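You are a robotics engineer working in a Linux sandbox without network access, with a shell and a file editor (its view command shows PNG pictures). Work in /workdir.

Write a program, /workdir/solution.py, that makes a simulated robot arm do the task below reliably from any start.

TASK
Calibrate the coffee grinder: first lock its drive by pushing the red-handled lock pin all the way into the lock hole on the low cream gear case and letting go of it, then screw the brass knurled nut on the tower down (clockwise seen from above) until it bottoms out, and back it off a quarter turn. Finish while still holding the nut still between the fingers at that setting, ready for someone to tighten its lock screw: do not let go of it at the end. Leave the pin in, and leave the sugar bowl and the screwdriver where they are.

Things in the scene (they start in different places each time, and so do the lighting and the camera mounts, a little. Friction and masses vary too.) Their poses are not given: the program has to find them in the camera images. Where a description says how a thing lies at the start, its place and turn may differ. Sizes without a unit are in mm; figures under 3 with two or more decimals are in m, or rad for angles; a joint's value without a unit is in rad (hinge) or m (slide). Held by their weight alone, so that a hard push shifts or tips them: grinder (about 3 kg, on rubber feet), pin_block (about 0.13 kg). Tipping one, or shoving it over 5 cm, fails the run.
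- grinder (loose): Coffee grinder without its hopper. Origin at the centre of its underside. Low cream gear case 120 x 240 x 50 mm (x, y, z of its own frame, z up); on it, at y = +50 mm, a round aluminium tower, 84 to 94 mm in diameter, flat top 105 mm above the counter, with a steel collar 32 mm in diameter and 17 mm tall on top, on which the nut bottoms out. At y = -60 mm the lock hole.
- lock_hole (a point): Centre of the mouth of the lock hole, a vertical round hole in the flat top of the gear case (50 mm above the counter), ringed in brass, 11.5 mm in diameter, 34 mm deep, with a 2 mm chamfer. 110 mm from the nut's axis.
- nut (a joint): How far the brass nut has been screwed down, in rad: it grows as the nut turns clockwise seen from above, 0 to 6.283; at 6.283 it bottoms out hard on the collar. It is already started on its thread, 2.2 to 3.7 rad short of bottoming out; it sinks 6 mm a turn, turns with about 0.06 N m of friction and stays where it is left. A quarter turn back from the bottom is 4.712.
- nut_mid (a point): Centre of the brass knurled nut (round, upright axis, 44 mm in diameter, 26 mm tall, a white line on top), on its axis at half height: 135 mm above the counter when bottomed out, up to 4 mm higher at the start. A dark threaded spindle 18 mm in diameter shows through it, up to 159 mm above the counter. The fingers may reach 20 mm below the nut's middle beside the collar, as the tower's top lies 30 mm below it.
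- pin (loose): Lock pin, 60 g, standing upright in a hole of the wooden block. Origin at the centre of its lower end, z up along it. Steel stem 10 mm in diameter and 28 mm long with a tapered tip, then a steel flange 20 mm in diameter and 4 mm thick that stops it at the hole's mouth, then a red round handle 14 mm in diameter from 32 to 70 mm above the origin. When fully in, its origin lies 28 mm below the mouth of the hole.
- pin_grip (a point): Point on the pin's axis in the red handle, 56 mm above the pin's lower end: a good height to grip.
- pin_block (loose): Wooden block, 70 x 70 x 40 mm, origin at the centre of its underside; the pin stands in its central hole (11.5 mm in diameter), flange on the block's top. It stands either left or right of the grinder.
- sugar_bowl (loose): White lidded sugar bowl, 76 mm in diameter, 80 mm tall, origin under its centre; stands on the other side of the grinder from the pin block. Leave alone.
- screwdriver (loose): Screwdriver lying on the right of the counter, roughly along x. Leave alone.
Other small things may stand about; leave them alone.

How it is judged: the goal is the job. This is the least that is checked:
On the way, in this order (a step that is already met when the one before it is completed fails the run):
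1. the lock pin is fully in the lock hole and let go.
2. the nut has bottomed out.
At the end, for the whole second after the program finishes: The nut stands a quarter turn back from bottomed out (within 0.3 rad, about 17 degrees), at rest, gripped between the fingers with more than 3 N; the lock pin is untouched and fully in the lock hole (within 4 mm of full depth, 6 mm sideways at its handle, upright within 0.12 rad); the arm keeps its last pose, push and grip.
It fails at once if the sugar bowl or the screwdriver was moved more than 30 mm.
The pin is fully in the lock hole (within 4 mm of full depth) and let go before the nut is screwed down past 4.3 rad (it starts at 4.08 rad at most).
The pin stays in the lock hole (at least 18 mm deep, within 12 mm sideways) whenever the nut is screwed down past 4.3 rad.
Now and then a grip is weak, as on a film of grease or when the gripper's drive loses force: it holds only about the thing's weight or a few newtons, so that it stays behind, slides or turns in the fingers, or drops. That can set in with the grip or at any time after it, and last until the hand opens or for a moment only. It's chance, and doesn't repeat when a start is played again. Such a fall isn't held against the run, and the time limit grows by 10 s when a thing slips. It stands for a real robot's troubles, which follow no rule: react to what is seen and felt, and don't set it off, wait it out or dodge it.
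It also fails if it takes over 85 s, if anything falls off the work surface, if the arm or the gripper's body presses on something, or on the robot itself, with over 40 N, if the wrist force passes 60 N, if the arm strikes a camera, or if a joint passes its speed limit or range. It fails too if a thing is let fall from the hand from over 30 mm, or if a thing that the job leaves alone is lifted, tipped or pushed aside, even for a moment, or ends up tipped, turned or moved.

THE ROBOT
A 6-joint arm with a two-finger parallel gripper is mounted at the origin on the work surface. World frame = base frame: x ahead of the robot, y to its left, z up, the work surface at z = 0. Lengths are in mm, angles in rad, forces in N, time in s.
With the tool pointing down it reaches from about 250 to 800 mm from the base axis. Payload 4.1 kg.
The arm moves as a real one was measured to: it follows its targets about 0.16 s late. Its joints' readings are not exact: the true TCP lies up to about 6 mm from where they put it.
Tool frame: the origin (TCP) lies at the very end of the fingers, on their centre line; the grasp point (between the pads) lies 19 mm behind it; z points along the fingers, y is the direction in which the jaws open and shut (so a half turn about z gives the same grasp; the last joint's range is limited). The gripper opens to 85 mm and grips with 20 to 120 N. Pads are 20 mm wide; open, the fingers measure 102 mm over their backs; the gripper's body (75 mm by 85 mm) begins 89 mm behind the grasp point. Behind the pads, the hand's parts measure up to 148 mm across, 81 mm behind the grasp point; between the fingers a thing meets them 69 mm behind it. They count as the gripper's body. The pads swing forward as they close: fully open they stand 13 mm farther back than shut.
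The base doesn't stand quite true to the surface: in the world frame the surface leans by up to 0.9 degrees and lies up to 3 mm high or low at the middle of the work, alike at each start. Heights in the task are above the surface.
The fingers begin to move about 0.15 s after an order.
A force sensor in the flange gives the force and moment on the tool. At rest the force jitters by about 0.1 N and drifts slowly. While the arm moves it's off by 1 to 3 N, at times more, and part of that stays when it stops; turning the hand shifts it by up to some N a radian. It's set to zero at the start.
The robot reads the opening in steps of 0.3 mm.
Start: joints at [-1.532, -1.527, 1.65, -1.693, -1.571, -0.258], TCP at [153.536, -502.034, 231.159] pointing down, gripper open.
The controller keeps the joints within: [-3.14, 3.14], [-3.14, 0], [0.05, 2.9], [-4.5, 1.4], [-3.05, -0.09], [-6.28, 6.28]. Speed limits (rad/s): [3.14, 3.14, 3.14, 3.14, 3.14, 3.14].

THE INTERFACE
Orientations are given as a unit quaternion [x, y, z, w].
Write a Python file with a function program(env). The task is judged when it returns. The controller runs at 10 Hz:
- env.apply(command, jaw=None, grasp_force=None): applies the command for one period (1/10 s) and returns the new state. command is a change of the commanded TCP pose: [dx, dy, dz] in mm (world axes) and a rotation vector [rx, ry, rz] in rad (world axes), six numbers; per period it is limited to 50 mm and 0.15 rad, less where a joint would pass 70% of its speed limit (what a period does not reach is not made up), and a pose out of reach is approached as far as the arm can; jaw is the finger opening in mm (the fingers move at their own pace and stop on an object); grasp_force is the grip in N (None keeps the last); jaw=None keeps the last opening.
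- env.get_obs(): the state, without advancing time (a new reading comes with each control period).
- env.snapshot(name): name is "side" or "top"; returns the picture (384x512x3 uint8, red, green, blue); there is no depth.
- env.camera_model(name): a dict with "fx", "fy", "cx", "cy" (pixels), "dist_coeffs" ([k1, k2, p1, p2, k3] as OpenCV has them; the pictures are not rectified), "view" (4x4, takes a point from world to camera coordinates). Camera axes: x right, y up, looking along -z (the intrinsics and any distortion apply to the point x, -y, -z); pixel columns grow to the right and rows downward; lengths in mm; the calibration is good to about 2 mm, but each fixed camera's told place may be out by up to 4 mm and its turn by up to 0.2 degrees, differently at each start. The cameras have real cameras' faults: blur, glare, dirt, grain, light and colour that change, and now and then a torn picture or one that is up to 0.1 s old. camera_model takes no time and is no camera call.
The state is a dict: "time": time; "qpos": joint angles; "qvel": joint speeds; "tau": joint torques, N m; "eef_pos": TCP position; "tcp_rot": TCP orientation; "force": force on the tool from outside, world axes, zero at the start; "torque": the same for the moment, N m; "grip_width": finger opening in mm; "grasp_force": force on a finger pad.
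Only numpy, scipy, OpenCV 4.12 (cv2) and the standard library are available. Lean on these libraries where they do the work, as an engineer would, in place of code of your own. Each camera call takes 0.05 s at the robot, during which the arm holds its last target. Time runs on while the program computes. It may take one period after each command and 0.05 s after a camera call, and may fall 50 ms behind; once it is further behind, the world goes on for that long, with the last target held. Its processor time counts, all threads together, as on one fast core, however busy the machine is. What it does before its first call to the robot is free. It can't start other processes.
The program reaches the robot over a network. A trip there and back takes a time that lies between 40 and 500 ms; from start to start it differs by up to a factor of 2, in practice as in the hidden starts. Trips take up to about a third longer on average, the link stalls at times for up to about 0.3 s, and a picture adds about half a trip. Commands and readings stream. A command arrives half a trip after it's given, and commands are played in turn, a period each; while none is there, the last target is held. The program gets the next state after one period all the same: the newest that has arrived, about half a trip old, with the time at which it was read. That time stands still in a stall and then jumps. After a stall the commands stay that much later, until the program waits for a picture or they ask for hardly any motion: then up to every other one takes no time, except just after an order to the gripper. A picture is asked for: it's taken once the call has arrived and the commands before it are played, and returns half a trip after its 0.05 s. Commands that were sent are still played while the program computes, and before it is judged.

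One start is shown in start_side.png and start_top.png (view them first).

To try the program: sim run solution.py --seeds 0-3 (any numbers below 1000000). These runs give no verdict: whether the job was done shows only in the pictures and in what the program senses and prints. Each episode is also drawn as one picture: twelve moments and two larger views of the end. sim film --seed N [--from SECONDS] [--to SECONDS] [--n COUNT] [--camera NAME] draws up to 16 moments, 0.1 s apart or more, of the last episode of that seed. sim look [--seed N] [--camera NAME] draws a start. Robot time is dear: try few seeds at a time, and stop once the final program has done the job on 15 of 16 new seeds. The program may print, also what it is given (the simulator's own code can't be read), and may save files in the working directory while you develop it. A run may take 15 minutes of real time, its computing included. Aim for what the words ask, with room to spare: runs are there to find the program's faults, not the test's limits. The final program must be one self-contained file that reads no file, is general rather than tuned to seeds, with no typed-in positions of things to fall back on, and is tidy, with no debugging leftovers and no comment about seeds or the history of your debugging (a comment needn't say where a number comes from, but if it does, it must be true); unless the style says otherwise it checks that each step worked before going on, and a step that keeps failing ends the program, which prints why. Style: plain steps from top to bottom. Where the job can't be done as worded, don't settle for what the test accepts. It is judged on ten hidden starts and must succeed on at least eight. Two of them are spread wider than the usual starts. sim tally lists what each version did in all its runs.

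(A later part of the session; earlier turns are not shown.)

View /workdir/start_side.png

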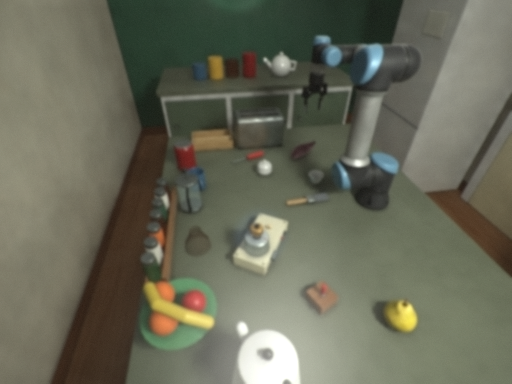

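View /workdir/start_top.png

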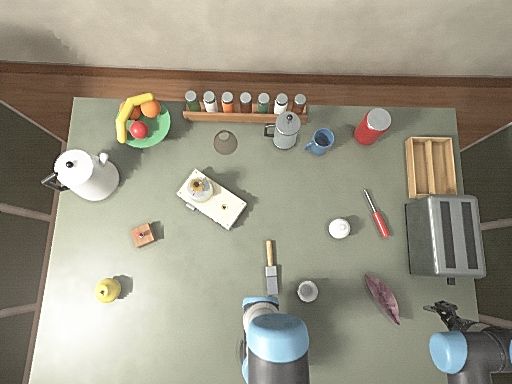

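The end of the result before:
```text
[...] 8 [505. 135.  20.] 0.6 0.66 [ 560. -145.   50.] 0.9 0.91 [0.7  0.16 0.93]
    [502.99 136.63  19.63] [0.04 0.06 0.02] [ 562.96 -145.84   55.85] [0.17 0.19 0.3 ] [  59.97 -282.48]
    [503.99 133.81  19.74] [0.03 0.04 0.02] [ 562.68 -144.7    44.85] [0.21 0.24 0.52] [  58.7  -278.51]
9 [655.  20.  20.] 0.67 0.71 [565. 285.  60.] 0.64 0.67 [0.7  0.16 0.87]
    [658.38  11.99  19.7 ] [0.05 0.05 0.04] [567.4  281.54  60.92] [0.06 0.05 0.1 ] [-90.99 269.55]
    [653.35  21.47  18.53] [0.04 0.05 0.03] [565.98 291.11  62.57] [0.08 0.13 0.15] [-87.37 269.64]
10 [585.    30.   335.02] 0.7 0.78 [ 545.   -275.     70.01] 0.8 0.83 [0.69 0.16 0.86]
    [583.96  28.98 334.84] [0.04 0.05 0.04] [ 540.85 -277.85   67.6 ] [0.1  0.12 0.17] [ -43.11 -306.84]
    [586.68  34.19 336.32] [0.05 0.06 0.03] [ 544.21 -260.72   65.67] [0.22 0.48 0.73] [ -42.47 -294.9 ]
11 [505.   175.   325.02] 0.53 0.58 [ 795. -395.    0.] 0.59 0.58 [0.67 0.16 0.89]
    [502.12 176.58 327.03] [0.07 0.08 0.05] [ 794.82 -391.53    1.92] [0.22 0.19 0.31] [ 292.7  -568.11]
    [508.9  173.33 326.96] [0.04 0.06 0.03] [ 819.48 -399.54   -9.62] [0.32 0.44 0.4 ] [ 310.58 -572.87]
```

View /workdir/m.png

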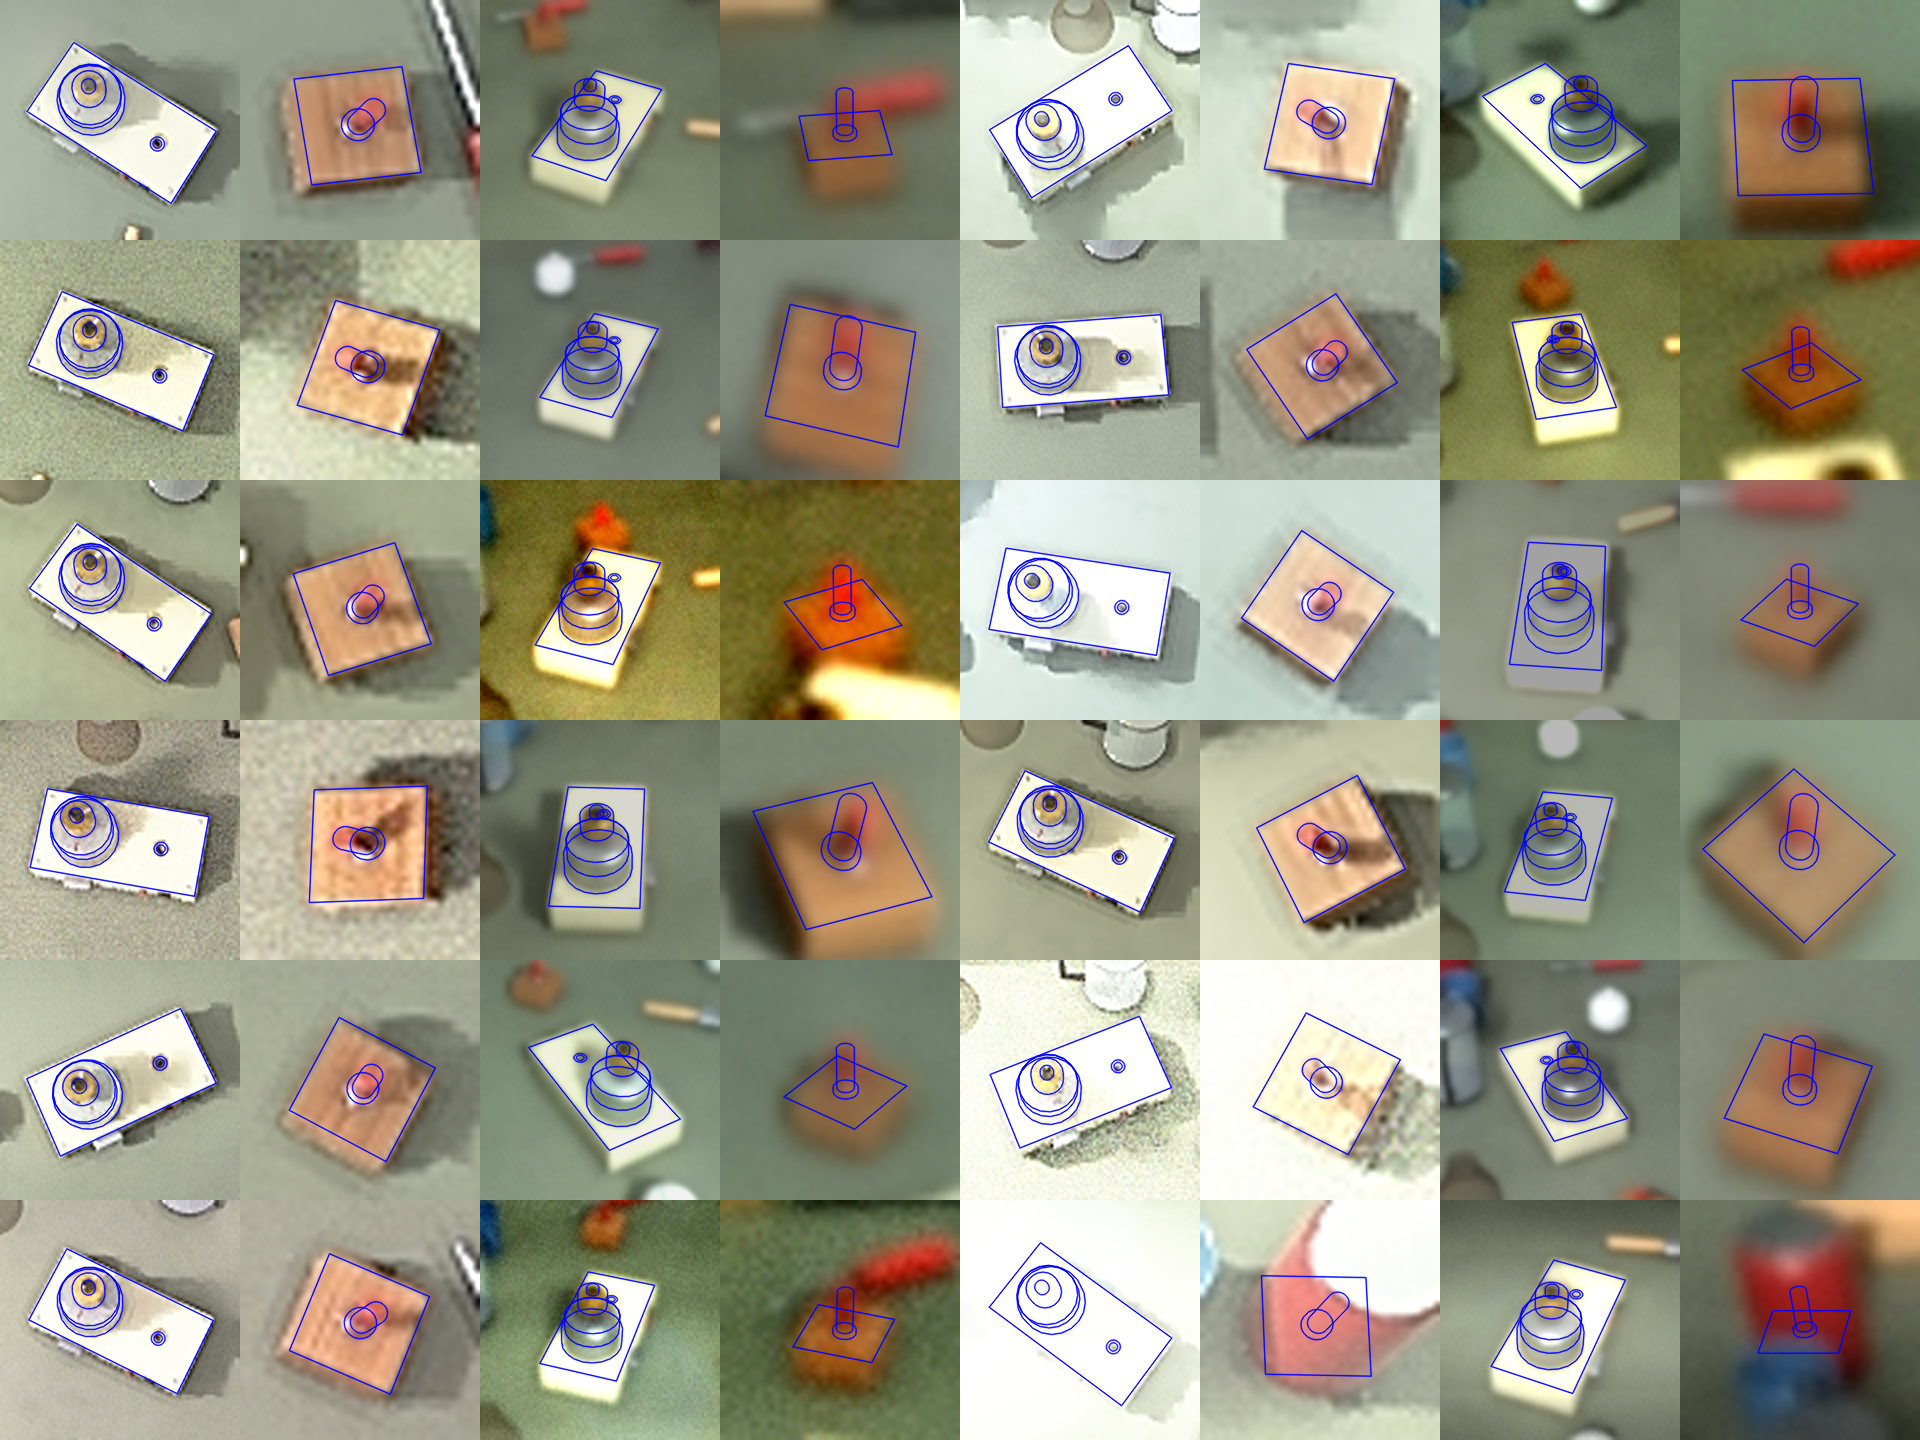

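```bash
cd /workdir; cat > exp_tail.py <<'E'

import pickle, os
from scipy.spatial.transform import Rotation
class Arm:
    def __init__(s, env):
        s.env=env; s.state=env.get_obs(); s.pos=np.array(s.state['eef_pos'])
        x=Rotation.from_quat(s.state['tcp_rot']).as_matrix()[:,0]; s.yaw=np.arctan2(x[1],x[0]); s.log=[]; s.tag=''; s.jaw=85
    def step(s,d=(0,0,0),dyaw=0,jaw=None,force=None):
        s.pos=s.pos+d; s.yaw+=dyaw
        if jaw is not None: s.jaw=jaw
        s.state=s.env.apply(np.r_[d,0,0,dyaw],jaw=jaw,grasp_force=force)
        s.log.append(dict(s.state,cmd=np.r_[s.pos,s.yaw],jaw=s.jaw,tag=s.tag))
    def wait(s,n,**k):
        for _ in range(n): s.step(**k)
    def move(s,p,yaw=None,v=350,w=1.4):
        d=np.array(p)-s.pos; dy=0 if yaw is None else yaw-s.yaw
        n=int(np.ceil(max(np.linalg.norm(d)/v,abs(dy)/w)*15))+2
        u=np.linspace(0,1,n+1); u=np.diff(u*u*(3-2*u))
        for f in u: s.step(d*f,dy*f)
def program(env):
    V=[View(env,n,2) for n in('top','side')]
    g,s=search(V,GRINDER,0,50,180,(550,50),(250,400),np.radians(np.arange(0,360,15)),0.03)
    g,s2=search(V,GRINDER,0,50,180,g[:2],(30,30),g[2]+np.radians(np.r_[-15:16:5,165:196:5]),0.03)
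    g=np.mean([refine(v,GRINDER,g)[0] for v in V],0); g[2]=(g[2]+np.pi)%(2*np.pi)-np.pi
    nut=placed([0,50,0],g); print(g,nut)
    a=Arm(env)
    try:
        a.move(a.pos+[0,0,70]); a.move(nut+[0,0,260],g[2]); a.move(nut+[0,0,122]); a.wait(10)
        for k in range(3):
            a.tag=f'close{k}'
            a.wait(8,jaw=62,force=20)
            for w in np.arange(62,40,-1): a.step(jaw=w)
            a.wait(10)
            a.tag=f'shift{k}'
            y=turned([0,-1,0],a.yaw)
            for sg in(1,-1,-1,1):
                a.step(y*sg); a.wait(6)
            a.tag=f'open{k}'
            a.wait(6,jaw=66)
            a.move(a.pos,a.yaw+np.pi/2 if k<2 else a.yaw)
        a.tag='ztouch'
        a.move(nut+[0,0,200]); p=placed([0,-85,0],g); a.step(jaw=0); a.move(p+[0,0,200]); a.move(p+[0,0,64]); a.wait(8)
        f0=a.state['force'][2]
        while a.state['force'][2]-f0<4 and a.pos[2]>35: a.step([0,0,-0.4])
        a.wait(6); a.move(a.pos+[0,0,30])
    finally:
        pickle.dump(a.log,open('log.pkl','wb'))
E
cat vis.py exp_tail.py > exp.py; sim run exp.py --seeds 0
cat > pl.py <<'E'
import pickle,sys,numpy as np
from scipy.spatial.transform import Rotation
np.set_printoptions(precision=2,suppress=True,linewidth=200,floatmode='fixed')
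L=pickle.load(open(sys.argv[1],'rb'))
if isinstance(L,dict): L=L['log']
t0,t1=map(float,sys.argv[2:4]); st=int(sys.argv[4]) if len(sys.argv)>4 else 1
for s in L[::st]:
  if t0<=s['time']<=t1:
    R=Rotation.from_quat(s['tcp_rot']).as_matrix()
    print(f"{s['time']:.2f} {s.get('tag','')} z{s['cmd'][2]:.1f} e",s['eef_pos']-s['cmd'][:3],f"yaw {s['cmd'][3]:.2f} {np.arctan2(R[1,0],R[0,0]):.3f} j{s['jaw']:.1f} w{s['grip_width']:.1f} g{s['grasp_force']:.1f} F",R.T@s['force'],f"Mz{s['torque'][2]:.3f}")
E
python3 pl.py log.pkl 6 30
```

```text
seed 0: ran (40.81 s, 0.33 s of it while the program computed)
  peaks (forces smoothed over 0.04 s; joint_speed as a share of its limit): {'wrist_N': 35.7, 'joint_speed': 0.39}
  printed:
    [526.36724722  27.86699032  -0.57485566] [553.55293017  69.83052977   0.        ]
seed 0 drawn, picture: /workdir/pics/film_13_0.png
1 run
6.05  z122.0 e [-0.06  0.00  0.67] yaw -0.57 -0.575 j85.0 w85.4 g0.0 F [-4.93  4.14  0.15] Mz0.038
6.15  z122.0 e [-0.03  0.01  0.19] yaw -0.57 -0.575 j85.0 w85.4 g0.0 F [-4.74  3.78  0.49] Mz0.043
6.23  z122.0 e [-0.00  0.00  0.08] yaw -0.57 -0.575 j85.0 w85.4 g0.0 F [-4.89  3.96  0.29] Mz0.030
6.35  z122.0 e [-0.01  0.01  0.00] yaw -0.57 -0.575 j85.0 w85.4 g0.0 F [-4.85  3.69  0.22] Mz0.041
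6.45  z122.0 e [0.01 0.00 0.01] yaw -0.57 -0.575 j85.0 w85.4 g0.0 F [-4.92  3.79  0.42] Mz0.042
6.55  z122.0 e [0.00 0.01 0.01] yaw -0.57 -0.575 j85.0 w85.4 g0.0 F [-4.74  3.81  0.40] Mz0.034
6.65  z122.0 e [0.01 0.00 0.00] yaw -0.57 -0.575 j85.0 w85.4 g0.0 F [-4.85  3.88  0.63] Mz0.028
6.74 close0 z122.0 e [ 0.00  0.00 -0.00] yaw -0.57 -0.575 j62.0 w85.4 g0.0 F [-4.93  3.70  0.43] Mz0.042
6.83 close0 z122.0 e [-0.00  0.00 -0.01] yaw -0.57 -0.575 j62.0 w85.4 g0.0 F [-4.74  3.61  0.30] Mz0.038
6.93 close0 z122.0 e [ 0.01  0.01 -0.01] yaw -0.57 -0.575 j62.0 w84.8 g0.0 F [-4.71  3.68  0.28] Mz0.036
7.04 close0 z122.0 e [ 0.02 -0.01  0.01] yaw -0.57 -0.575 j62.0 w69.4 g0.0 F [-4.92  3.62  0.52] Mz0.029
7.13 close0 z122.0 e [0.01 0.00 0.00] yaw -0.57 -0.575 j62.0 w62.1 g0.0 F [-5.00  3.93  0.55] Mz0.023
7.25 close0 z122.0 e [-0.00  0.01  0.00] yaw -0.57 -0.575 j62.0 w62.1 g0.0 F [-4.92  3.92  0.56] Mz0.042
7.34 close0 z122.0 e [-0.01  0.02 -0.01] yaw -0.57 -0.575 j62.0 w62.1 g0.0 F [-4.78  3.88  0.49] Mz0.038
7.43 close0 z122.0 e [-0.00  0.00 -0.01] yaw -0.57 -0.575 j62.0 w62.1 g0.0 F [-4.79  3.78  0.33] Mz0.043
7.54 close0 z122.0 e [ 0.01 -0.01  0.01] yaw -0.57 -0.575 j62.0 w62.1 g0.0 F [-5.04  3.29  0.27] Mz0.032
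7.64 close0 z122.0 e [-0.00 -0.01 -0.01] yaw -0.57 -0.575 j61.0 w62.1 g0.0 F [-4.80  3.60  0.35] Mz0.027
7.73 close0 z122.0 e [ 0.00 -0.00 -0.00] yaw -0.57 -0.575 j60.0 w62.1 g0.0 F [-4.82  3.65  0.25] Mz0.028
7.85 close0 z122.0 e [-0.01  0.01 -0.01] yaw -0.57 -0.575 j59.0 w61.2 g0.0 F [-4.86  3.86  0.57] Mz0.023
7.92 close0 z122.0 e [-0.01  0.01 -0.02] yaw -0.57 -0.575 j58.0 w61.0 g0.0 F [-4.87  3.71  0.31] Mz0.013
8.04 close0 z122.0 e [0.01 0.01 0.01] yaw -0.57 -0.575 j57.0 w59.3 g0.0 F [-5.08  3.70  0.46] Mz0.033
8.14 close0 z122.0 e [ 0.00  0.02 -0.01] yaw -0.57 -0.575 j56.0 w58.3 g0.0 F [-4.81  3.73  0.17] Mz0.024
8.25 close0 z122.0 e [0.00 0.00 0.00] yaw -0.57 -0.575 j55.0 w57.2 g0.0 F [-4.71  3.82  0.16] Mz0.043
8.34 close0 z122.0 e [-0.01  0.02 -0.01] yaw -0.57 -0.575 j54.0 w56.4 g0.0 F [-5.02  3.67  0.14] Mz0.039
8.43 close0 z122.0 e [-0.01  0.01 -0.02] yaw -0.57 -0.575 j53.0 w56.1 g0.0 F [-4.66  3.71  0.53] Mz0.030
8.55 close0 z122.0 e [ 0.01  0.02 -0.00] yaw -0.57 -0.575 j52.0 w54.2 g0.0 F [-4.97  3.78  0.53] Mz0.036
8.63 close0 z122.0 e [0.01 0.01 0.00] yaw -0.57 -0.575 j51.0 w53.7 g0.0 F [-4.67  3.70  0.67] Mz0.037
8.74 close0 z122.0 e [ 0.01  0.00 -0.01] yaw -0.57 -0.575 j50.0 w52.3 g0.0 F [-4.84  3.92  0.31] Mz0.008
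8.85 close0 z122.0 e [0.00 0.02 0.00] yaw -0.57 -0.575 j49.0 w51.2 g0.0 F [-4.71  3.62  0.49] Mz0.046
8.93 close0 z122.0 e [0.00 0.00 0.00] yaw -0.57 -0.575 j48.0 w50.7 g0.0 F [-5.01  3.85  0.52] Mz0.037
9.04 close0 z122.0 e [ 0.01 -0.00 -0.00] yaw -0.57 -0.575 j47.0 w49.3 g0.0 F [-4.83  3.66  0.31] Mz0.036
9.15 close0 z122.0 e [-0.00  0.01  0.00] yaw -0.57 -0.575 j46.0 w48.2 g0.0 F [-4.74  3.81  0.39] Mz0.042
9.24 close0 z122.0 e [-0.01  0.00 -0.01] yaw -0.57 -0.575 j45.0 w47.4 g0.0 F [-4.90  3.81  0.43] Mz0.025
9.34 close0 z122.0 e [0.02 0.03 0.01] yaw -0.57 -0.575 j44.0 w46.3 g1.4 F [-4.57  0.74 -1.42] Mz0.041
9.43 close0 z122.0 e [0.15 0.21 0.12] yaw -0.57 -0.575 j43.0 w45.5 g2.5 F [-4.95 -1.35 -2.05] Mz0.030
9.54 close0 z122.0 e [0.36 0.53 0.26] yaw -0.57 -0.574 j42.0 w44.4 g4.2 F [-4.41 -4.82 -2.71] Mz0.042
9.64 close0 z122.0 e [0.53 0.78 0.41] yaw -0.57 -0.574 j41.0 w43.4 g8.7 F [-4.32 -5.05 -4.79] Mz0.038
9.74 close0 z122.0 e [0.60 0.81 0.52] yaw -0.57 -0.574 j41.0 w42.8 g20.2 F [-6.05 -3.28 -5.34] Mz0.023
9.84 close0 z122.0 e [0.60 0.81 0.55] yaw -0.57 -0.574 j41.0 w42.8 g20.1 F [-5.32 -3.31 -4.04] Mz0.031
9.95 close0 z122.0 e [0.60 0.81 0.57] yaw -0.57 -0.574 j41.0 w42.8 g20.1 F [-5.44 -3.54 -4.08] Mz0.030
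10.05 close0 z122.0 e [0.59 0.82 0.55] yaw -0.57 -0.574 j41.0 w42.8 g20.1 F [-5.44 -3.30 -3.76] Mz0.011
10.14 close0 z122.0 e [0.58 0.82 0.54] yaw -0.57 -0.574 j41.0 w42.8 g20.1 F [-5.71 -3.40 -3.98] Mz0.029
10.23 close0 z122.0 e [0.60 0.81 0.58] yaw -0.57 -0.574 j41.0 w42.8 g20.1 F [-5.43 -3.41 -3.93] Mz0.028
10.34 close0 z122.0 e [0.59 0.82 0.56] yaw -0.57 -0.574 j41.0 w42.8 g20.1 F [-5.41 -3.47 -3.91] Mz0.026
10.44 close0 z122.0 e [0.58 0.81 0.55] yaw -0.57 -0.574 j41.0 w42.8 g20.1 F [-5.55 -3.55 -4.11] Mz0.020
10.55 close0 z122.0 e [0.58 0.82 0.55] yaw -0.57 -0.574 j41.0 w42.8 g20.1 F [-5.42 -3.67 -3.91] Mz0.042
10.63 close0 z122.0 e [0.60 0.83 0.57] yaw -0.57 -0.574 j41.0 w42.8 g20.1 F [-5.42 -3.41 -4.18] Mz0.017
10.75 shift0 z122.0 e [1.12 1.66 0.55] yaw -0.57 -0.574 j41.0 w42.8 g20.1 F [-5.83 -3.45 -3.88] Mz0.026
10.84 shift0 z122.0 e [1.13 1.64 0.57] yaw -0.57 -0.574 j41.0 w42.8 g20.1 F [-5.33 -3.78 -3.82] Mz0.028
10.92 shift0 z122.0 e [1.07 1.50 0.58] yaw -0.57 -0.574 j41.0 w42.8 g20.0 F [-4.62 -5.92 -2.91] Mz0.024
11.04 shift0 z122.0 e [0.96 1.39 0.58] yaw -0.57 -0.574 j41.0 w42.8 g20.0 F [-4.03 -9.08 -1.47] Mz0.022
11.15 shift0 z122.0 e [0.85 1.24 0.57] yaw -0.57 -0.574 j41.0 w42.8 g20.1 F [-4.31 -7.92 -1.59] Mz0.026
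11.25 shift0 z122.0 e [0.84 1.20 0.59] yaw -0.57 -0.574 j41.0 w42.8 g20.1 F [-4.22 -7.81 -1.74] Mz0.028
11.34 shift0 z122.0 e [0.84 1.19 0.60] yaw -0.57 -0.574 j41.0 w42.8 g20.1 F [-4.39 -8.07 -1.62] Mz0.017
11.44 shift0 z122.0 e [0.28 0.36 0.57] yaw -0.57 -0.574 j41.0 w42.8 g20.1 F [-4.29 -7.80 -1.73] Mz0.028
11.55 shift0 z122.0 e [0.30 0.41 0.59] yaw -0.57 -0.574 j41.0 w42.8 g20.1 F [-4.35 -7.86 -2.00] Mz0.009
11.65 shift0 z122.0 e [0.38 0.56 0.54] yaw -0.57 -0.574 j41.0 w42.8 g20.1 F [-5.46 -4.50 -3.66] Mz0.022
11.74 shift0 z122.0 e [0.46 0.62 0.55] yaw -0.57 -0.574 j41.0 w42.8 g20.2 F [-5.68 -2.34 -4.18] Mz0.040
11.83 shift0 z122.0 e [0.49 0.65 0.57] yaw -0.57 -0.574 j41.0 w42.8 g20.2 F [-5.96 -1.75 -4.32] Mz0.031
11.95 shift0 z122.0 e [0.49 0.66 0.56] yaw -0.57 -0.574 j41.0 w42.8 g20.2 F [-5.86 -1.58 -4.17] Mz0.024
12.04 shift0 z122.0 e [0.49 0.65 0.56] yaw -0.57 -0.574 j41.0 w42.8 g20.2 F [-5.95 -1.53 -4.62] Mz0.029
12.15 shift0 z122.0 e [-0.05 -0.18  0.55] yaw -0.57 -0.574 j41.0 w42.8 g20.2 F [-5.94 -1.57 -4.49] Mz0.042
12.23 shift0 z122.0 e [-0.04 -0.18  0.55] yaw -0.57 -0.574 j41.0 w42.8 g20.2 F [-6.04 -1.56 -4.51] Mz0.046
12.35 shift0 z122.0 e [ 0.07 -0.04  0.55] yaw -0.57 -0.574 j41.0 w42.8 g20.3 F [-6.73  2.15 -5.95] Mz0.039
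12.45 shift0 z122.0 e [0.12 0.03 0.52] yaw -0.57 -0.575 j41.0 w42.8 g20.4 F [-7.52  4.54 -7.02] Mz0.039
12.53 shift0 z122.0 e [0.16 0.06 0.52] yaw -0.57 -0.575 j41.0 w42.8 g20.4 F [-7.59  4.70 -7.19] Mz0.035
12.65 shift0 z122.0 e [0.16 0.06 0.52] yaw -0.57 -0.575 j41.0 w42.8 g20.4 F [-7.51  5.03 -7.31] Mz0.033
12.74 shift0 z122.0 e [0.15 0.05 0.52] yaw -0.57 -0.575 j41.0 w42.8 g20.4 F [-7.48  5.17 -7.30] Mz0.053
12.83 shift0 z122.0 e [0.70 0.91 0.53] yaw -0.57 -0.575 j41.0 w42.8 g20.4 F [-7.56  5.18 -7.33] Mz0.041
12.93 shift0 z122.0 e [0.69 0.91 0.53] yaw -0.57 -0.575 j41.0 w42.8 g20.4 F [-7.65  5.09 -7.12] Mz0.045
13.03 shift0 z122.0 e [0.62 0.71 0.54] yaw -0.57 -0.575 j41.0 w42.8 g20.3 F [-6.63  2.12 -6.07] Mz0.045
13.14 shift0 z122.0 e [0.53 0.62 0.55] yaw -0.57 -0.575 j41.0 w42.8 g20.3 F [-5.79 -0.54 -5.09] Mz0.061
13.24 shift0 z122.0 e [0.49 0.62 0.52] yaw -0.57 -0.574 j41.0 w42.8 g20.3 F [-5.78 -1.14 -4.82] Mz0.040
13.33 shift0 z122.0 e [0.50 0.60 0.56] yaw -0.57 -0.574 j41.0 w42.8 g20.3 F [-5.90 -1.28 -4.57] Mz0.028
13.43 shift0 z122.0 e [0.51 0.60 0.57] yaw -0.57 -0.574 j41.0 w42.8 g20.3 F [-6.01 -1.31 -4.83] Mz0.046
13.55 open0 z122.0 e [0.50 0.59 0.55] yaw -0.57 -0.574 j66.0 w42.8 g20.3 F [-5.73 -1.32 -4.67] Mz0.024
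13.65 open0 z122.0 e [0.52 0.60 0.56] yaw -0.57 -0.574 j66.0 w42.8 g20.3 F [-5.88 -1.57 -4.66] Mz0.029
13.75 open0 z122.0 e [0.37 0.53 0.43] yaw -0.57 -0.574 j66.0 w45.3 g0.0 F [-5.14  4.35  0.54] Mz0.028
13.85 open0 z122.0 e [0.00 0.04 0.03] yaw -0.57 -0.575 j66.0 w59.9 g0.0 F [-4.83  4.03  0.01] Mz0.020
13.93 open0 z122.0 e [0.01 0.00 0.01] yaw -0.57 -0.575 j66.0 w65.9 g0.0 F [-4.95  3.72 -0.19] Mz0.031
14.05 open0 z122.0 e [-0.00  0.01 -0.01] yaw -0.57 -0.575 j66.0 w66.1 g0.0 F [-5.20  4.02  0.11] Mz0.025
14.15 open0 z122.0 e [ 0.00  0.00 -0.01] yaw -0.56 -0.575 j66.0 w66.1 g0.0 F [-5.13  3.86  0.01] Mz0.033
14.25 open0 z122.0 e [-0.00  0.00 -0.01] yaw -0.53 -0.574 j66.0 w66.1 g0.0 F [-4.98  4.00 -0.13] Mz0.036
14.35 open0 z122.0 e [-0.01  0.00 -0.02] yaw -0.47 -0.568 j66.0 w66.1 g0.0 F [-4.82  4.05  0.07] Mz0.029
14.44 open0 z122.0 e [ 0.00 -0.02 -0.01] yaw -0.40 -0.549 j66.0 w66.1 g0.0 F [-4.85  4.10  0.73] Mz0.047
14.54 open0 z122.0 e [ 0.01  0.01 -0.00] yaw -0.31 -0.510 j66.0 w66.1 g0.0 F [-5.42  4.71  0.33] Mz0.042
14.65 open0 z122.0 e [-0.00  0.02 -0.00] yaw -0.20 -0.446 j66.0 w66.1 g0.0 F [-5.85  4.70  0.47] Mz0.026
14.75 open0 z122.0 e [0.02 0.02 0.01] yaw -0.09 -0.370 j66.0 w66.1 g0.0 F [-6.55  5.01  0.22] Mz0.036
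14.84 open0 z122.0 e [0.00 0.01 0.00] yaw 0.03 -0.287 j66.0 w66.1 g0.0 F [-7.91  4.58  0.76] Mz0.057
14.95 open0 z122.0 e [-0.00  0.01 -0.00] yaw 0.15 -0.176 j66.0 w66.1 g0.0 F [-8.74  4.89  0.40] Mz0.058
15.04 open0 z122.0 e [-0.00  0.01 -0.00] yaw 0.27 -0.074 j66.0 w66.1 g0.0 F [-10.17   5.01   0.13] Mz0.063
15.14 open0 z122.0 e [-0.00  0.01 -0.01] yaw 0.40 0.044 j66.0 w66.1 g0.0 F [-11.56   3.96   0.32] Mz0.098
15.22 open0 z122.0 e [ 0.01  0.00 -0.01] yaw 0.51 0.145 j66.0 w66.1 g0.0 F [-10.68   3.65   0.00] Mz0.097
15.33 open0 z122.0 e [-0.00  0.00 -0.01] yaw 0.62 0.277 j66.0 w66.1 g0.0 F [-12.59   2.93   1.13] Mz0.097
15.43 open0 z122.0 e [0.01 0.02 0.02] yaw 0.73 0.398 j66.0 w66.1 g0.0 F [-12.71   3.54   0.45] Mz0.104
15.54 open0 z122.0 e [-0.00  0.02  0.00] yaw 0.82 0.525 j66.0 w66.1 g0.0 F [-14.52   2.93   0.31] Mz0.128
15.62 open0 z122.0 e [ 0.00  0.02 -0.00] yaw 0.89 0.616 j66.0 w66.1 g0.0 F [-12.72   2.49   0.05] Mz0.115
15.74 open0 z122.0 e [-0.01  0.00 -0.01] yaw 0.95 0.733 j66.0 w66.1 g0.0 F [-14.15   1.75  -0.39] Mz0.135
15.83 open0 z122.0 e [ 0.01  0.01 -0.00] yaw 0.98 0.812 j66.0 w66.1 g0.0 F [-15.24   0.27  -0.06] Mz0.171
15.94 open0 z122.0 e [-0.01  0.01 -0.02] yaw 1.00 0.890 j66.0 w66.1 g0.0 F [-14.97  -0.48   0.45] Mz0.149
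16.03 close1 z122.0 e [ 0.00 -0.00  0.01] yaw 1.00 0.939 j62.0 w66.1 g0.0 F [-15.68   0.08  -0.19] Mz0.145
16.15 close1 z122.0 e [-0.01  0.00 -0.01] yaw 1.00 0.976 j62.0 w66.1 g0.0 F [-16.04  -0.87   0.57] Mz0.147
16.25 close1 z122.0 e [0.00 0.01 0.00] yaw 1.00 0.990 j62.0 w63.7 g0.0 F [-16.20  -0.76   0.08] Mz0.157
16.32 close1 z122.0 e [ 0.00  0.01 -0.00] yaw 1.00 0.993 j62.0 w62.1 g0.0 F [-16.35  -1.29  -0.23] Mz0.157
16.40 close1 z122.0 e [0.02 0.01 0.01] yaw 1.00 0.995 j62.0 w62.1 g0.0 F [-16.61  -1.45  -0.04] Mz0.170
16.52 close1 z122.0 e [-0.00 -0.00 -0.02] yaw 1.00 0.996 j62.0 w62.1 g0.0 F [-16.08  -1.41  -0.23] Mz0.151
16.65 close1 z122.0 e [ 0.00 -0.01  0.00] yaw 1.00 0.996 j62.0 w62.1 g0.0 F [-16.20  -1.30  -0.08] Mz0.135
16.73 close1 z122.0 e [ 0.00 -0.00  0.01] yaw 1.00 0.996 j62.0 w62.1 g0.0 F [-16.03  -1.34  -0.21] Mz0.154
16.84 close1 z122.0 e [0.02 0.01 0.02] yaw 1.00 0.996 j62.0 w62.1 g0.0 F [-16.01  -1.13   0.12] Mz0.156
16.95 close1 z122.0 e [0.00 0.00 0.00] yaw 1.00 0.996 j61.0 w62.1 g0.0 F [-16.17  -1.19  -0.09] Mz0.166
17.03 close1 z122.0 e [ 0.00 -0.00 -0.00] yaw 1.00 0.996 j60.0 w62.1 g0.0 F [-16.19  -1.21  -0.06] Mz0.161
17.15 close1 z122.0 e [0.01 0.02 0.01] yaw 1.00 0.996 j59.0 w61.2 g0.0 F [-16.58  -1.36   0.17] Mz0.147
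17.23 close1 z122.0 e [-0.01  0.00 -0.01] yaw 1.00 0.996 j58.0 w60.4 g0.0 F [-16.45  -1.14  -0.23] Mz0.151
17.34 close1 z122.0 e [ 0.01 -0.00  0.02] yaw 1.00 0.996 j57.0 w59.3 g0.0 F [-16.12  -1.19  -0.00] Mz0.157
17.44 close1 z122.0 e [ 0.00 -0.00 -0.01] yaw 1.00 0.996 j56.0 w58.3 g0.0 F [-16.33  -1.24   0.12] Mz0.159
17.52 close1 z122.0 e [ 0.00 -0.00 -0.01] yaw 1.00 0.996 j55.0 w58.0 g0.0 F [-16.25  -1.42  -0.12] Mz0.150
17.63 close1 z122.0 e [0.02 0.01 0.01] yaw 1.00 0.996 j54.0 w56.6 g0.0 F [-16.10  -1.21   0.28] Mz0.164
17.73 close1 z122.0 e [0.01 0.00 0.01] yaw 1.00 0.996 j53.0 w55.6 g0.0 F [-16.18  -1.24   0.36] Mz0.149
17.85 close1 z122.0 e [0.00 0.01 0.01] yaw 1.00 0.996 j52.0 w54.2 g0.0 F [-16.22  -1.41   0.54] Mz0.177
17.95 close1 z122.0 e [-0.00  0.01  0.00] yaw 1.00 0.996 j51.0 w53.1 g0.0 F [-16.24  -1.36   0.21] Mz0.153
18.05 close1 z122.0 e [-0.00  0.01 -0.00] yaw 1.00 0.996 j50.0 w52.3 g0.0 F [-16.26  -1.17   0.07] Mz0.152
18.14 close1 z122.0 e [ 0.00  0.01 -0.02] yaw 1.00 0.996 j49.0 w51.2 g0.0 F [-16.40  -1.15  -0.20] Mz0.149
18.25 close1 z122.0 e [0.01 0.00 0.00] yaw 1.00 0.996 j48.0 w50.1 g0.0 F [-16.39  -1.30  -0.08] Mz0.164
18.32 close1 z122.0 e [0.01 0.03 0.00] yaw 1.00 0.996 j47.0 w50.1 g0.0 F [-16.32  -1.15   0.07] Mz0.157
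18.38 close1 z122.0 e [-0.01  0.01 -0.00] yaw 1.00 0.996 j46.0 w49.1 g0.0 F [-16.21  -1.48   0.04] Mz0.163
18.53 close1 z122.0 e [0.01 0.00 0.01] yaw 1.00 0.996 j45.0 w47.7 g0.0 F [-16.22  -1.16  -0.01] Mz0.149
18.63 close1 z122.0 e [-0.01  0.01 -0.01] yaw 1.00 0.996 j44.0 w46.9 g0.0 F [-16.33  -0.98   0.41] Mz0.152
18.74 close1 z122.0 e [ 0.18 -0.10  0.12] yaw 1.00 0.996 j43.0 w46.1 g0.8 F [-16.55   0.44  -0.04] Mz0.170
18.84 close1 z122.0 e [ 0.42 -0.26  0.26] yaw 1.00 0.996 j42.0 w45.0 g2.0 F [-16.32   2.64   0.37] Mz0.148
18.94 close1 z122.0 e [ 0.67 -0.42  0.42] yaw 1.00 0.996 j41.0 w44.2 g3.3 F [-16.02   5.87  -0.23] Mz0.172
19.04 close1 z122.0 e [ 0.80 -0.48  0.54] yaw 1.00 0.996 j41.0 w43.4 g12.3 F [-16.16   5.97  -1.27] Mz0.176
19.13 close1 z122.0 e [ 0.82 -0.49  0.61] yaw 1.00 0.996 j41.0 w42.8 g20.3 F [-16.00   5.80  -2.51] Mz0.169
19.25 close1 z122.0 e [ 0.82 -0.49  0.61] yaw 1.00 0.996 j41.0 w42.8 g20.3 F [-15.93   5.69  -2.49] Mz0.187
19.33 close1 z122.0 e [ 0.80 -0.49  0.58] yaw 1.00 0.996 j41.0 w42.8 g20.3 F [-16.08   5.45  -2.10] Mz0.170
19.45 close1 z122.0 e [ 0.82 -0.49  0.60] yaw 1.00 0.996 j41.0 w42.8 g20.3 F [-16.13   5.53  -2.61] Mz0.181
19.52 close1 z122.0 e [ 0.83 -0.50  0.62] yaw 1.00 0.996 j41.0 w42.8 g20.3 F [-15.98   5.66  -2.66] Mz0.175
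19.65 close1 z122.0 e [ 0.82 -0.48  0.62] yaw 1.00 0.996 j41.0 w42.8 g20.3 F [-16.08   5.71  -2.44] Mz0.164
19.73 close1 z122.0 e [ 0.82 -0.50  0.62] yaw 1.00 0.996 j41.0 w42.8 g20.3 F [-15.99   5.70  -2.50] Mz0.187
19.85 close1 z122.0 e [ 0.82 -0.48  0.63] yaw 1.00 0.996 j41.0 w42.8 g20.3 F [-16.04   5.62  -2.40] Mz0.166
19.94 close1 z122.0 e [ 0.82 -0.50  0.60] yaw 1.00 0.996 j41.0 w42.8 g20.3 F [-15.88   5.64  -2.40] Mz0.187
20.04 shift1 z122.0 e [-0.02  0.06  0.61] yaw 1.00 0.996 j41.0 w42.8 g20.3 F [-15.99   5.62  -2.68] Mz0.165
20.15 shift1 z122.0 e [-0.03  0.04  0.61] yaw 1.00 0.996 j41.0 w42.8 g20.3 F [-16.05   6.02  -2.57] Mz0.174
20.23 shift1 z122.0 e [0.00 0.02 0.59] yaw 1.00 0.996 j41.0 w42.8 g20.3 F [-16.23   4.78  -2.71] Mz0.184
20.35 shift1 z122.0 e [ 0.21 -0.11  0.56] yaw 1.00 0.996 j41.0 w42.8 g20.5 F [-17.24   0.65  -5.65] Mz0.169
20.45 shift1 z122.0 e [ 0.28 -0.15  0.56] yaw 1.00 0.996 j41.0 w42.8 g20.6 F [-17.60  -0.53  -6.46] Mz0.161
20.55 shift1 z122.0 e [ 0.31 -0.15  0.58] yaw 1.00 0.996 j41.0 w42.8 g20.6 F [-17.80  -0.91  -6.38] Mz0.160
20.64 shift1 z122.0 e [ 0.31 -0.16  0.57] yaw 1.00 0.996 j41.0 w42.8 g20.6 F [-17.95  -0.64  -6.59] Mz0.149
20.75 shift1 z122.0 e [ 1.15 -0.70  0.55] yaw 1.00 0.996 j41.0 w42.8 g20.6 F [-17.69  -0.79  -6.66] Mz0.159
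20.82 shift1 z122.0 e [ 1.16 -0.70  0.56] yaw 1.00 0.996 j41.0 w42.8 g20.6 F [-17.62  -0.86  -6.59] Mz0.166
20.93 shift1 z122.0 e [ 1.09 -0.64  0.57] yaw 1.00 0.996 j41.0 w42.8 g20.6 F [-17.54   0.07  -5.67] Mz0.153
21.02 shift1 z122.0 e [ 0.93 -0.52  0.60] yaw 1.00 0.996 j41.0 w42.8 g20.4 F [-16.36   3.04  -3.82] Mz0.171
21.14 shift1 z122.0 e [ 0.83 -0.48  0.60] yaw 1.00 0.996 j41.0 w42.8 g20.3 F [-16.04   4.98  -2.91] Mz0.159
21.23 shift1 z122.0 e [ 0.83 -0.49  0.61] yaw 1.00 0.996 j41.0 w42.8 g20.3 F [-15.71   5.68  -2.61] Mz0.166
21.33 shift1 z122.0 e [ 0.81 -0.46  0.59] yaw 1.00 0.996 j41.0 w42.8 g20.3 F [-15.65   5.99  -2.54] Mz0.167
21.45 shift1 z122.0 e [ 1.64 -1.01  0.58] yaw 1.00 0.996 j41.0 w42.8 g20.3 F [-15.71   5.92  -2.64] Mz0.175
21.54 shift1 z122.0 e [ 1.66 -0.99  0.60] yaw 1.00 0.996 j41.0 w42.8 g20.3 F [-15.88   5.71  -2.63] Mz0.177
21.63 shift1 z122.0 e [ 1.61 -0.97  0.61] yaw 1.00 0.996 j41.0 w42.8 g20.2 F [-15.69   6.77  -1.78] Mz0.171
21.73 shift1 z122.0 e [ 1.44 -0.88  0.64] yaw 1.00 0.996 j41.0 w42.8 g20.3 F [-14.70  10.30   0.61] Mz0.170
21.82 shift1 z122.0 e [ 1.24 -0.79  0.63] yaw 1.00 0.995 j41.0 w42.8 g20.5 F [-14.60  10.04  -0.29] Mz0.189
21.93 shift1 z122.0 e [ 1.15 -0.74  0.63] yaw 1.00 0.995 j41.0 w42.8 g20.5 F [-14.83  10.05  -0.39] Mz0.222
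22.03 shift1 z122.0 e [ 1.14 -0.72  0.64] yaw 1.00 0.995 j41.0 w42.8 g20.5 F [-14.74  10.11  -0.33] Mz0.200
22.14 shift1 z122.0 e [ 0.29 -0.17  0.64] yaw 1.00 0.995 j41.0 w42.8 g20.5 F [-14.70  10.15  -0.30] Mz0.222
22.15 shift1 z122.0 e [ 0.28 -0.18  0.62] yaw 1.00 0.995 j41.0 w42.8 g20.5 F [-14.87   9.68  -0.05] Mz0.204
22.15 shift1 z122.0 e [ 0.28 -0.18  0.62] yaw 1.00 0.995 j41.0 w42.8 g20.5 F [-14.87   9.68  -0.05] Mz0.204
22.44 shift1 z122.0 e [ 0.52 -0.35  0.59] yaw 1.00 0.996 j41.0 w42.8 g20.7 F [-15.83   5.30  -3.15] Mz0.197
22.54 shift1 z122.0 e [ 0.60 -0.41  0.59] yaw 1.00 0.996 j41.0 w42.8 g20.7 F [-16.51   4.14  -4.00] Mz0.186
22.63 shift1 z122.0 e [ 0.61 -0.39  0.59] yaw 1.00 0.996 j41.0 w42.8 g20.8 F [-16.51   3.49  -4.02] Mz0.192
22.73 shift1 z122.0 e [ 0.62 -0.41  0.60] yaw 1.00 0.996 j41.0 w42.8 g20.8 F [-16.37   3.00  -4.26] Mz0.207
22.82 open1 z122.0 e [ 0.63 -0.42  0.60] yaw 1.00 0.996 j66.0 w42.8 g20.8 F [-16.17   3.08  -3.93] Mz0.180
22.93 open1 z122.0 e [ 0.63 -0.39  0.61] yaw 1.00 0.996 j66.0 w42.8 g20.8 F [-16.42   3.21  -4.16] Mz0.186
23.04 open1 z122.0 e [ 0.63 -0.39  0.60] yaw 1.00 0.996 j66.0 w42.8 g20.8 F [-16.27   3.43  -4.25] Mz0.197
23.12 open1 z122.0 e [ 0.09 -0.07  0.10] yaw 1.00 0.996 j66.0 w52.6 g0.0 F [-16.16  -1.08  -0.30] Mz0.156
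23.24 open1 z122.0 e [-0.01  0.02 -0.00] yaw 1.00 0.996 j66.0 w65.9 g0.0 F [-16.21  -0.79   0.13] Mz0.145
23.35 open1 z122.0 e [ 0.00 -0.01  0.01] yaw 1.00 0.996 j66.0 w66.1 g0.0 F [-15.79  -0.81   0.24] Mz0.154
23.45 open1 z122.0 e [-0.00 -0.01  0.00] yaw 1.01 0.996 j66.0 w66.1 g0.0 F [-16.00  -0.90   0.23] Mz0.160
23.55 open1 z122.0 e [-0.00 -0.00 -0.01] yaw 1.04 0.996 j66.0 w66.1 g0.0 F [-15.87  -0.86   0.01] Mz0.158
23.63 open1 z122.0 e [-0.01  0.00 -0.01] yaw 1.10 0.999 j66.0 w66.1 g0.0 F [-16.18  -0.72   0.35] Mz0.151
23.74 open1 z122.0 e [ 0.01 -0.01 -0.00] yaw 1.18 1.015 j66.0 w66.1 g0.0 F [-16.12  -1.08   0.29] Mz0.145
23.81 open1 z122.0 e [-0.00 -0.00 -0.00] yaw 1.27 1.036 j66.0 w66.1 g0.0 F [-15.84  -0.97   0.34] Mz0.146
23.94 open1 z122.0 e [ 0.01 -0.00 -0.01] yaw 1.37 1.103 j66.0 w66.1 g0.0 F [-15.61  -1.05   0.06] Mz0.151
24.04 open1 z122.0 e [ 0.01 -0.02 -0.00] yaw 1.48 1.174 j66.0 w66.1 g0.0 F [-16.19  -3.00   0.78] Mz0.154
24.06 open1 z122.0 e [ 0.01 -0.00  0.00] yaw 1.60 1.187 j66.0 w66.1 g0.0 F [-16.58  -2.92   1.44] Mz0.158
24.06 open1 z122.0 e [ 0.01 -0.00  0.00] yaw 1.72 1.187 j66.0 w66.1 g0.0 F [-16.58  -2.92   1.44] Mz0.158
24.35 open1 z122.0 e [0.01 0.02 0.01] yaw 1.84 1.439 j66.0 w66.1 g0.0 F [-17.03  -4.44  -0.45] Mz0.186
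24.44 open1 z122.0 e [-0.01  0.00 -0.02] yaw 1.97 1.473 j66.0 w66.1 g0.0 F [-17.49  -5.86  -0.36] Mz0.156
24.50 open1 z122.0 e [ 0.00 -0.01 -0.01] yaw 2.08 1.511 j66.0 w66.1 g0.0 F [-17.12  -6.04   0.47] Mz0.149
24.64 open1 z122.0 e [0.01 0.01 0.01] yaw 2.20 1.651 j66.0 w66.1 g0.0 F [-15.65  -7.05  -0.06] Mz0.147
24.74 open1 z122.0 e [ 0.00  0.01 -0.01] yaw 2.30 1.769 j66.0 w66.1 g0.0 F [-16.57  -9.17   0.29] Mz0.173
24.84 open1 z122.0 e [ 0.00  0.01 -0.02] yaw 2.39 1.889 j66.0 w66.1 g0.0 F [-15.99  -7.36   0.71] Mz0.170
24.93 open1 z122.0 e [-0.00 -0.00 -0.01] yaw 2.46 1.999 j66.0 w66.1 g0.0 F [-14.20  -9.01   0.64] Mz0.158
25.04 open1 z122.0 e [0.01 0.00 0.00] yaw 2.52 2.123 j66.0 w66.1 g0.0 F [-14.72 -10.58   1.17] Mz0.170
25.14 open1 z122.0 e [-0.01 -0.00 -0.01] yaw 2.55 2.230 j66.0 w66.1 g0.0 F [-14.00 -11.48  -0.13] Mz0.153
25.25 open1 z122.0 e [-0.00 -0.01 -0.01] yaw 2.57 2.334 j66.0 w66.1 g0.0 F [-14.72 -11.96  -0.22] Mz0.155
25.34 close2 z122.0 e [0.00 0.01 0.00] yaw 2.57 2.409 j62.0 w66.1 g0.0 F [-11.61 -12.42   0.40] Mz0.151
25.43 close2 z122.0 e [0.01 0.01 0.00] yaw 2.57 2.466 j62.0 w66.1 g0.0 F [-11.89 -11.93   0.90] Mz0.148
25.54 close2 z122.0 e [ 0.00 -0.00  0.00] yaw 2.57 2.523 j62.0 w66.1 g0.0 F [-11.51 -12.44   0.11] Mz0.135
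25.64 close2 z122.0 e [-0.01  0.00 -0.02] yaw 2.57 2.550 j62.0 w66.1 g0.0 F [-10.93 -12.24   0.29] Mz0.147
25.75 close2 z122.0 e [ 0.00  0.01 -0.01] yaw 2.57 2.562 j62.0 w62.3 g0.0 F [-10.96 -12.54  -0.65] Mz0.143
25.78 close2 z122.0 e [-0.01 -0.01 -0.00] yaw 2.57 2.563 j62.0 w62.1 g0.0 F [-11.02 -12.03  -0.47] Mz0.149
25.78 close2 z122.0 e [-0.01 -0.01 -0.00] yaw 2.57 2.563 j62.0 w62.1 g0.0 F [-11.02 -12.03  -0.47] Mz0.149
26.04 close2 z122.0 e [-0.01  0.01 -0.02] yaw 2.57 2.567 j62.0 w62.1 g0.0 F [-11.05 -12.57  -0.67] Mz0.135
26.15 close2 z122.0 e [-0.01 -0.02 -0.02] yaw 2.57 2.567 j62.0 w62.1 g0.0 F [-11.04 -12.63  -0.43] Mz0.136
26.24 close2 z122.0 e [ 0.00 -0.00 -0.01] yaw 2.57 2.567 j61.0 w62.1 g0.0 F [-10.91 -12.57  -0.50] Mz0.133
26.34 close2 z122.0 e [-0.00  0.01 -0.01] yaw 2.57 2.567 j60.0 w62.1 g0.0 F [-11.10 -12.56  -0.31] Mz0.151
26.45 close2 z122.0 e [ 0.01  0.00 -0.00] yaw 2.57 2.567 j59.0 w62.1 g0.0 F [-10.98 -12.45  -0.38] Mz0.136
26.55 close2 z122.0 e [ 0.00 -0.00 -0.01] yaw 2.57 2.567 j58.0 w61.0 g0.0 F [-11.20 -12.66  -0.17] Mz0.140
26.62 close2 z122.0 e [-0.00  0.03  0.01] yaw 2.57 2.567 j57.0 w60.2 g0.0 F [-11.46 -12.59  -0.54] Mz0.136
26.75 close2 z122.0 e [ 0.00  0.02 -0.01] yaw 2.57 2.567 j56.0 w59.1 g0.0 F [-11.05 -12.40  -0.45] Mz0.137
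26.84 close2 z122.0 e [-0.00 -0.00 -0.02] yaw 2.57 2.567 j55.0 w58.0 g0.0 F [-11.01 -12.52  -0.58] Mz0.140
26.92 close2 z122.0 e [-0.00  0.01 -0.01] yaw 2.57 2.567 j54.0 w57.2 g0.0 F [-11.09 -12.50  -0.37] Mz0.150
26.92 close2 z122.0 e [-0.00  0.01 -0.01] yaw 2.57 2.567 j53.0 w57.2 g0.0 F [-11.09 -12.50  -0.37] Mz0.150
27.12 close2 z122.0 e [ 0.00 -0.01 -0.02] yaw 2.57 2.567 j52.0 w55.3 g0.0 F [-11.07 -12.62  -0.28] Mz0.138
27.23 close2 z122.0 e [-0.00 -0.00  0.00] yaw 2.57 2.567 j51.0 w54.2 g0.0 F [-10.89 -12.46  -0.20] Mz0.142
27.32 close2 z122.0 e [0.00 0.02 0.00] yaw 2.57 2.567 j50.0 w53.9 g0.0 F [-11.21 -12.16  -0.71] Mz0.141
27.44 close2 z122.0 e [-0.00  0.01 -0.01] yaw 2.57 2.567 j49.0 w52.6 g0.0 F [-10.80 -12.43  -0.41] Mz0.131
27.54 close2 z122.0 e [-0.01  0.02 -0.01] yaw 2.57 2.567 j48.0 w51.5 g0.0 F [-11.28 -12.40  -0.29] Mz0.137
27.65 close2 z122.0 e [ 0.01 -0.00  0.01] yaw 2.57 2.567 j47.0 w50.4 g0.0 F [-11.20 -12.51  -0.35] Mz0.132
27.73 close2 z122.0 e [-0.00  0.01  0.00] yaw 2.57 2.567 j46.0 w50.1 g0.0 F [-11.00 -12.34  -0.44] Mz0.141
27.84 close2 z122.0 e [-0.00  0.01 -0.02] yaw 2.57 2.567 j45.0 w48.5 g0.0 F [-11.10 -12.55  -0.35] Mz0.145
27.94 close2 z122.0 e [-0.01  0.02 -0.02] yaw 2.57 2.567 j44.0 w47.7 g0.0 F [-11.26 -12.66  -0.35] Mz0.132
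28.05 close2 z122.0 e [0.01 0.01 0.00] yaw 2.57 2.567 j43.0 w46.3 g0.0 F [-11.01 -12.61  -0.53] Mz0.122
28.14 close2 z122.0 e [0.02 0.03 0.02] yaw 2.57 2.567 j42.0 w45.5 g1.4 F [-10.85  -9.66  -1.56] Mz0.142
28.25 close2 z122.0 e [0.23 0.33 0.16] yaw 2.57 2.567 j41.0 w44.4 g3.2 F [-11.04  -6.11  -2.76] Mz0.148
28.34 close2 z122.0 e [0.36 0.53 0.27] yaw 2.57 2.567 j41.0 w43.6 g5.0 F [-10.14  -3.76  -3.91] Mz0.132
28.42 close2 z122.0 e [0.43 0.60 0.40] yaw 2.57 2.567 j41.0 w43.4 g12.4 F [-10.20  -6.48  -3.23] Mz0.138
28.42 close2 z122.0 e [0.43 0.60 0.40] yaw 2.57 2.567 j41.0 w43.4 g12.4 F [-10.20  -6.48  -3.23] Mz0.138
28.42 close2 z122.0 e [0.43 0.60 0.40] yaw 2.57 2.567 j41.0 w43.4 g12.4 F [-10.20  -6.48  -3.23] Mz0.138
28.74 close2 z122.0 e [0.45 0.61 0.47] yaw 2.57 2.567 j41.0 w42.8 g20.1 F [-10.21  -6.84  -3.78] Mz0.117
28.84 close2 z122.0 e [0.45 0.61 0.47] yaw 2.57 2.567 j41.0 w42.8 g20.1 F [-10.20  -6.28  -3.75] Mz0.128
28.93 close2 z122.0 e [0.43 0.60 0.44] yaw 2.57 2.567 j41.0 w42.8 g20.1 F [-10.24  -6.58  -3.66] Mz0.139
29.04 close2 z122.0 e [0.44 0.60 0.47] yaw 2.57 2.567 j41.0 w42.8 g20.1 F [-10.19  -6.53  -3.74] Mz0.123
29.14 close2 z122.0 e [0.44 0.60 0.45] yaw 2.57 2.567 j41.0 w42.8 g20.1 F [-10.48  -6.57  -3.84] Mz0.142
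29.25 close2 z122.0 e [0.45 0.61 0.47] yaw 2.57 2.567 j41.0 w42.8 g20.1 F [-9.84 -6.55 -3.81] Mz0.129
29.34 shift2 z122.0 e [-0.10 -0.24  0.46] yaw 2.57 2.567 j41.0 w42.8 g20.1 F [-10.23  -6.49  -3.93] Mz0.136
29.44 shift2 z122.0 e [-0.09 -0.23  0.46] yaw 2.57 2.567 j41.0 w42.8 g20.1 F [-10.11  -6.65  -3.47] Mz0.123
29.52 shift2 z122.0 e [-0.10 -0.13  0.45] yaw 2.57 2.567 j41.0 w42.8 g20.1 F [-9.69 -7.12 -4.19] Mz0.125
29.62 shift2 z122.0 e [ 0.04 -0.00  0.43] yaw 2.57 2.567 j41.0 w42.8 g20.2 F [ -8.85 -10.74  -5.25] Mz0.133
29.74 shift2 z122.0 e [0.08 0.06 0.42] yaw 2.57 2.567 j41.0 w42.8 g20.3 F [ -8.71 -12.26  -6.11] Mz0.126
29.84 shift2 z122.0 e [0.10 0.05 0.42] yaw 2.57 2.567 j41.0 w42.8 g20.3 F [ -8.65 -13.19  -6.21] Mz0.141
29.93 shift2 z122.0 e [0.10 0.07 0.42] yaw 2.57 2.567 j41.0 w42.8 g20.3 F [ -8.40 -12.94  -6.29] Mz0.154
```

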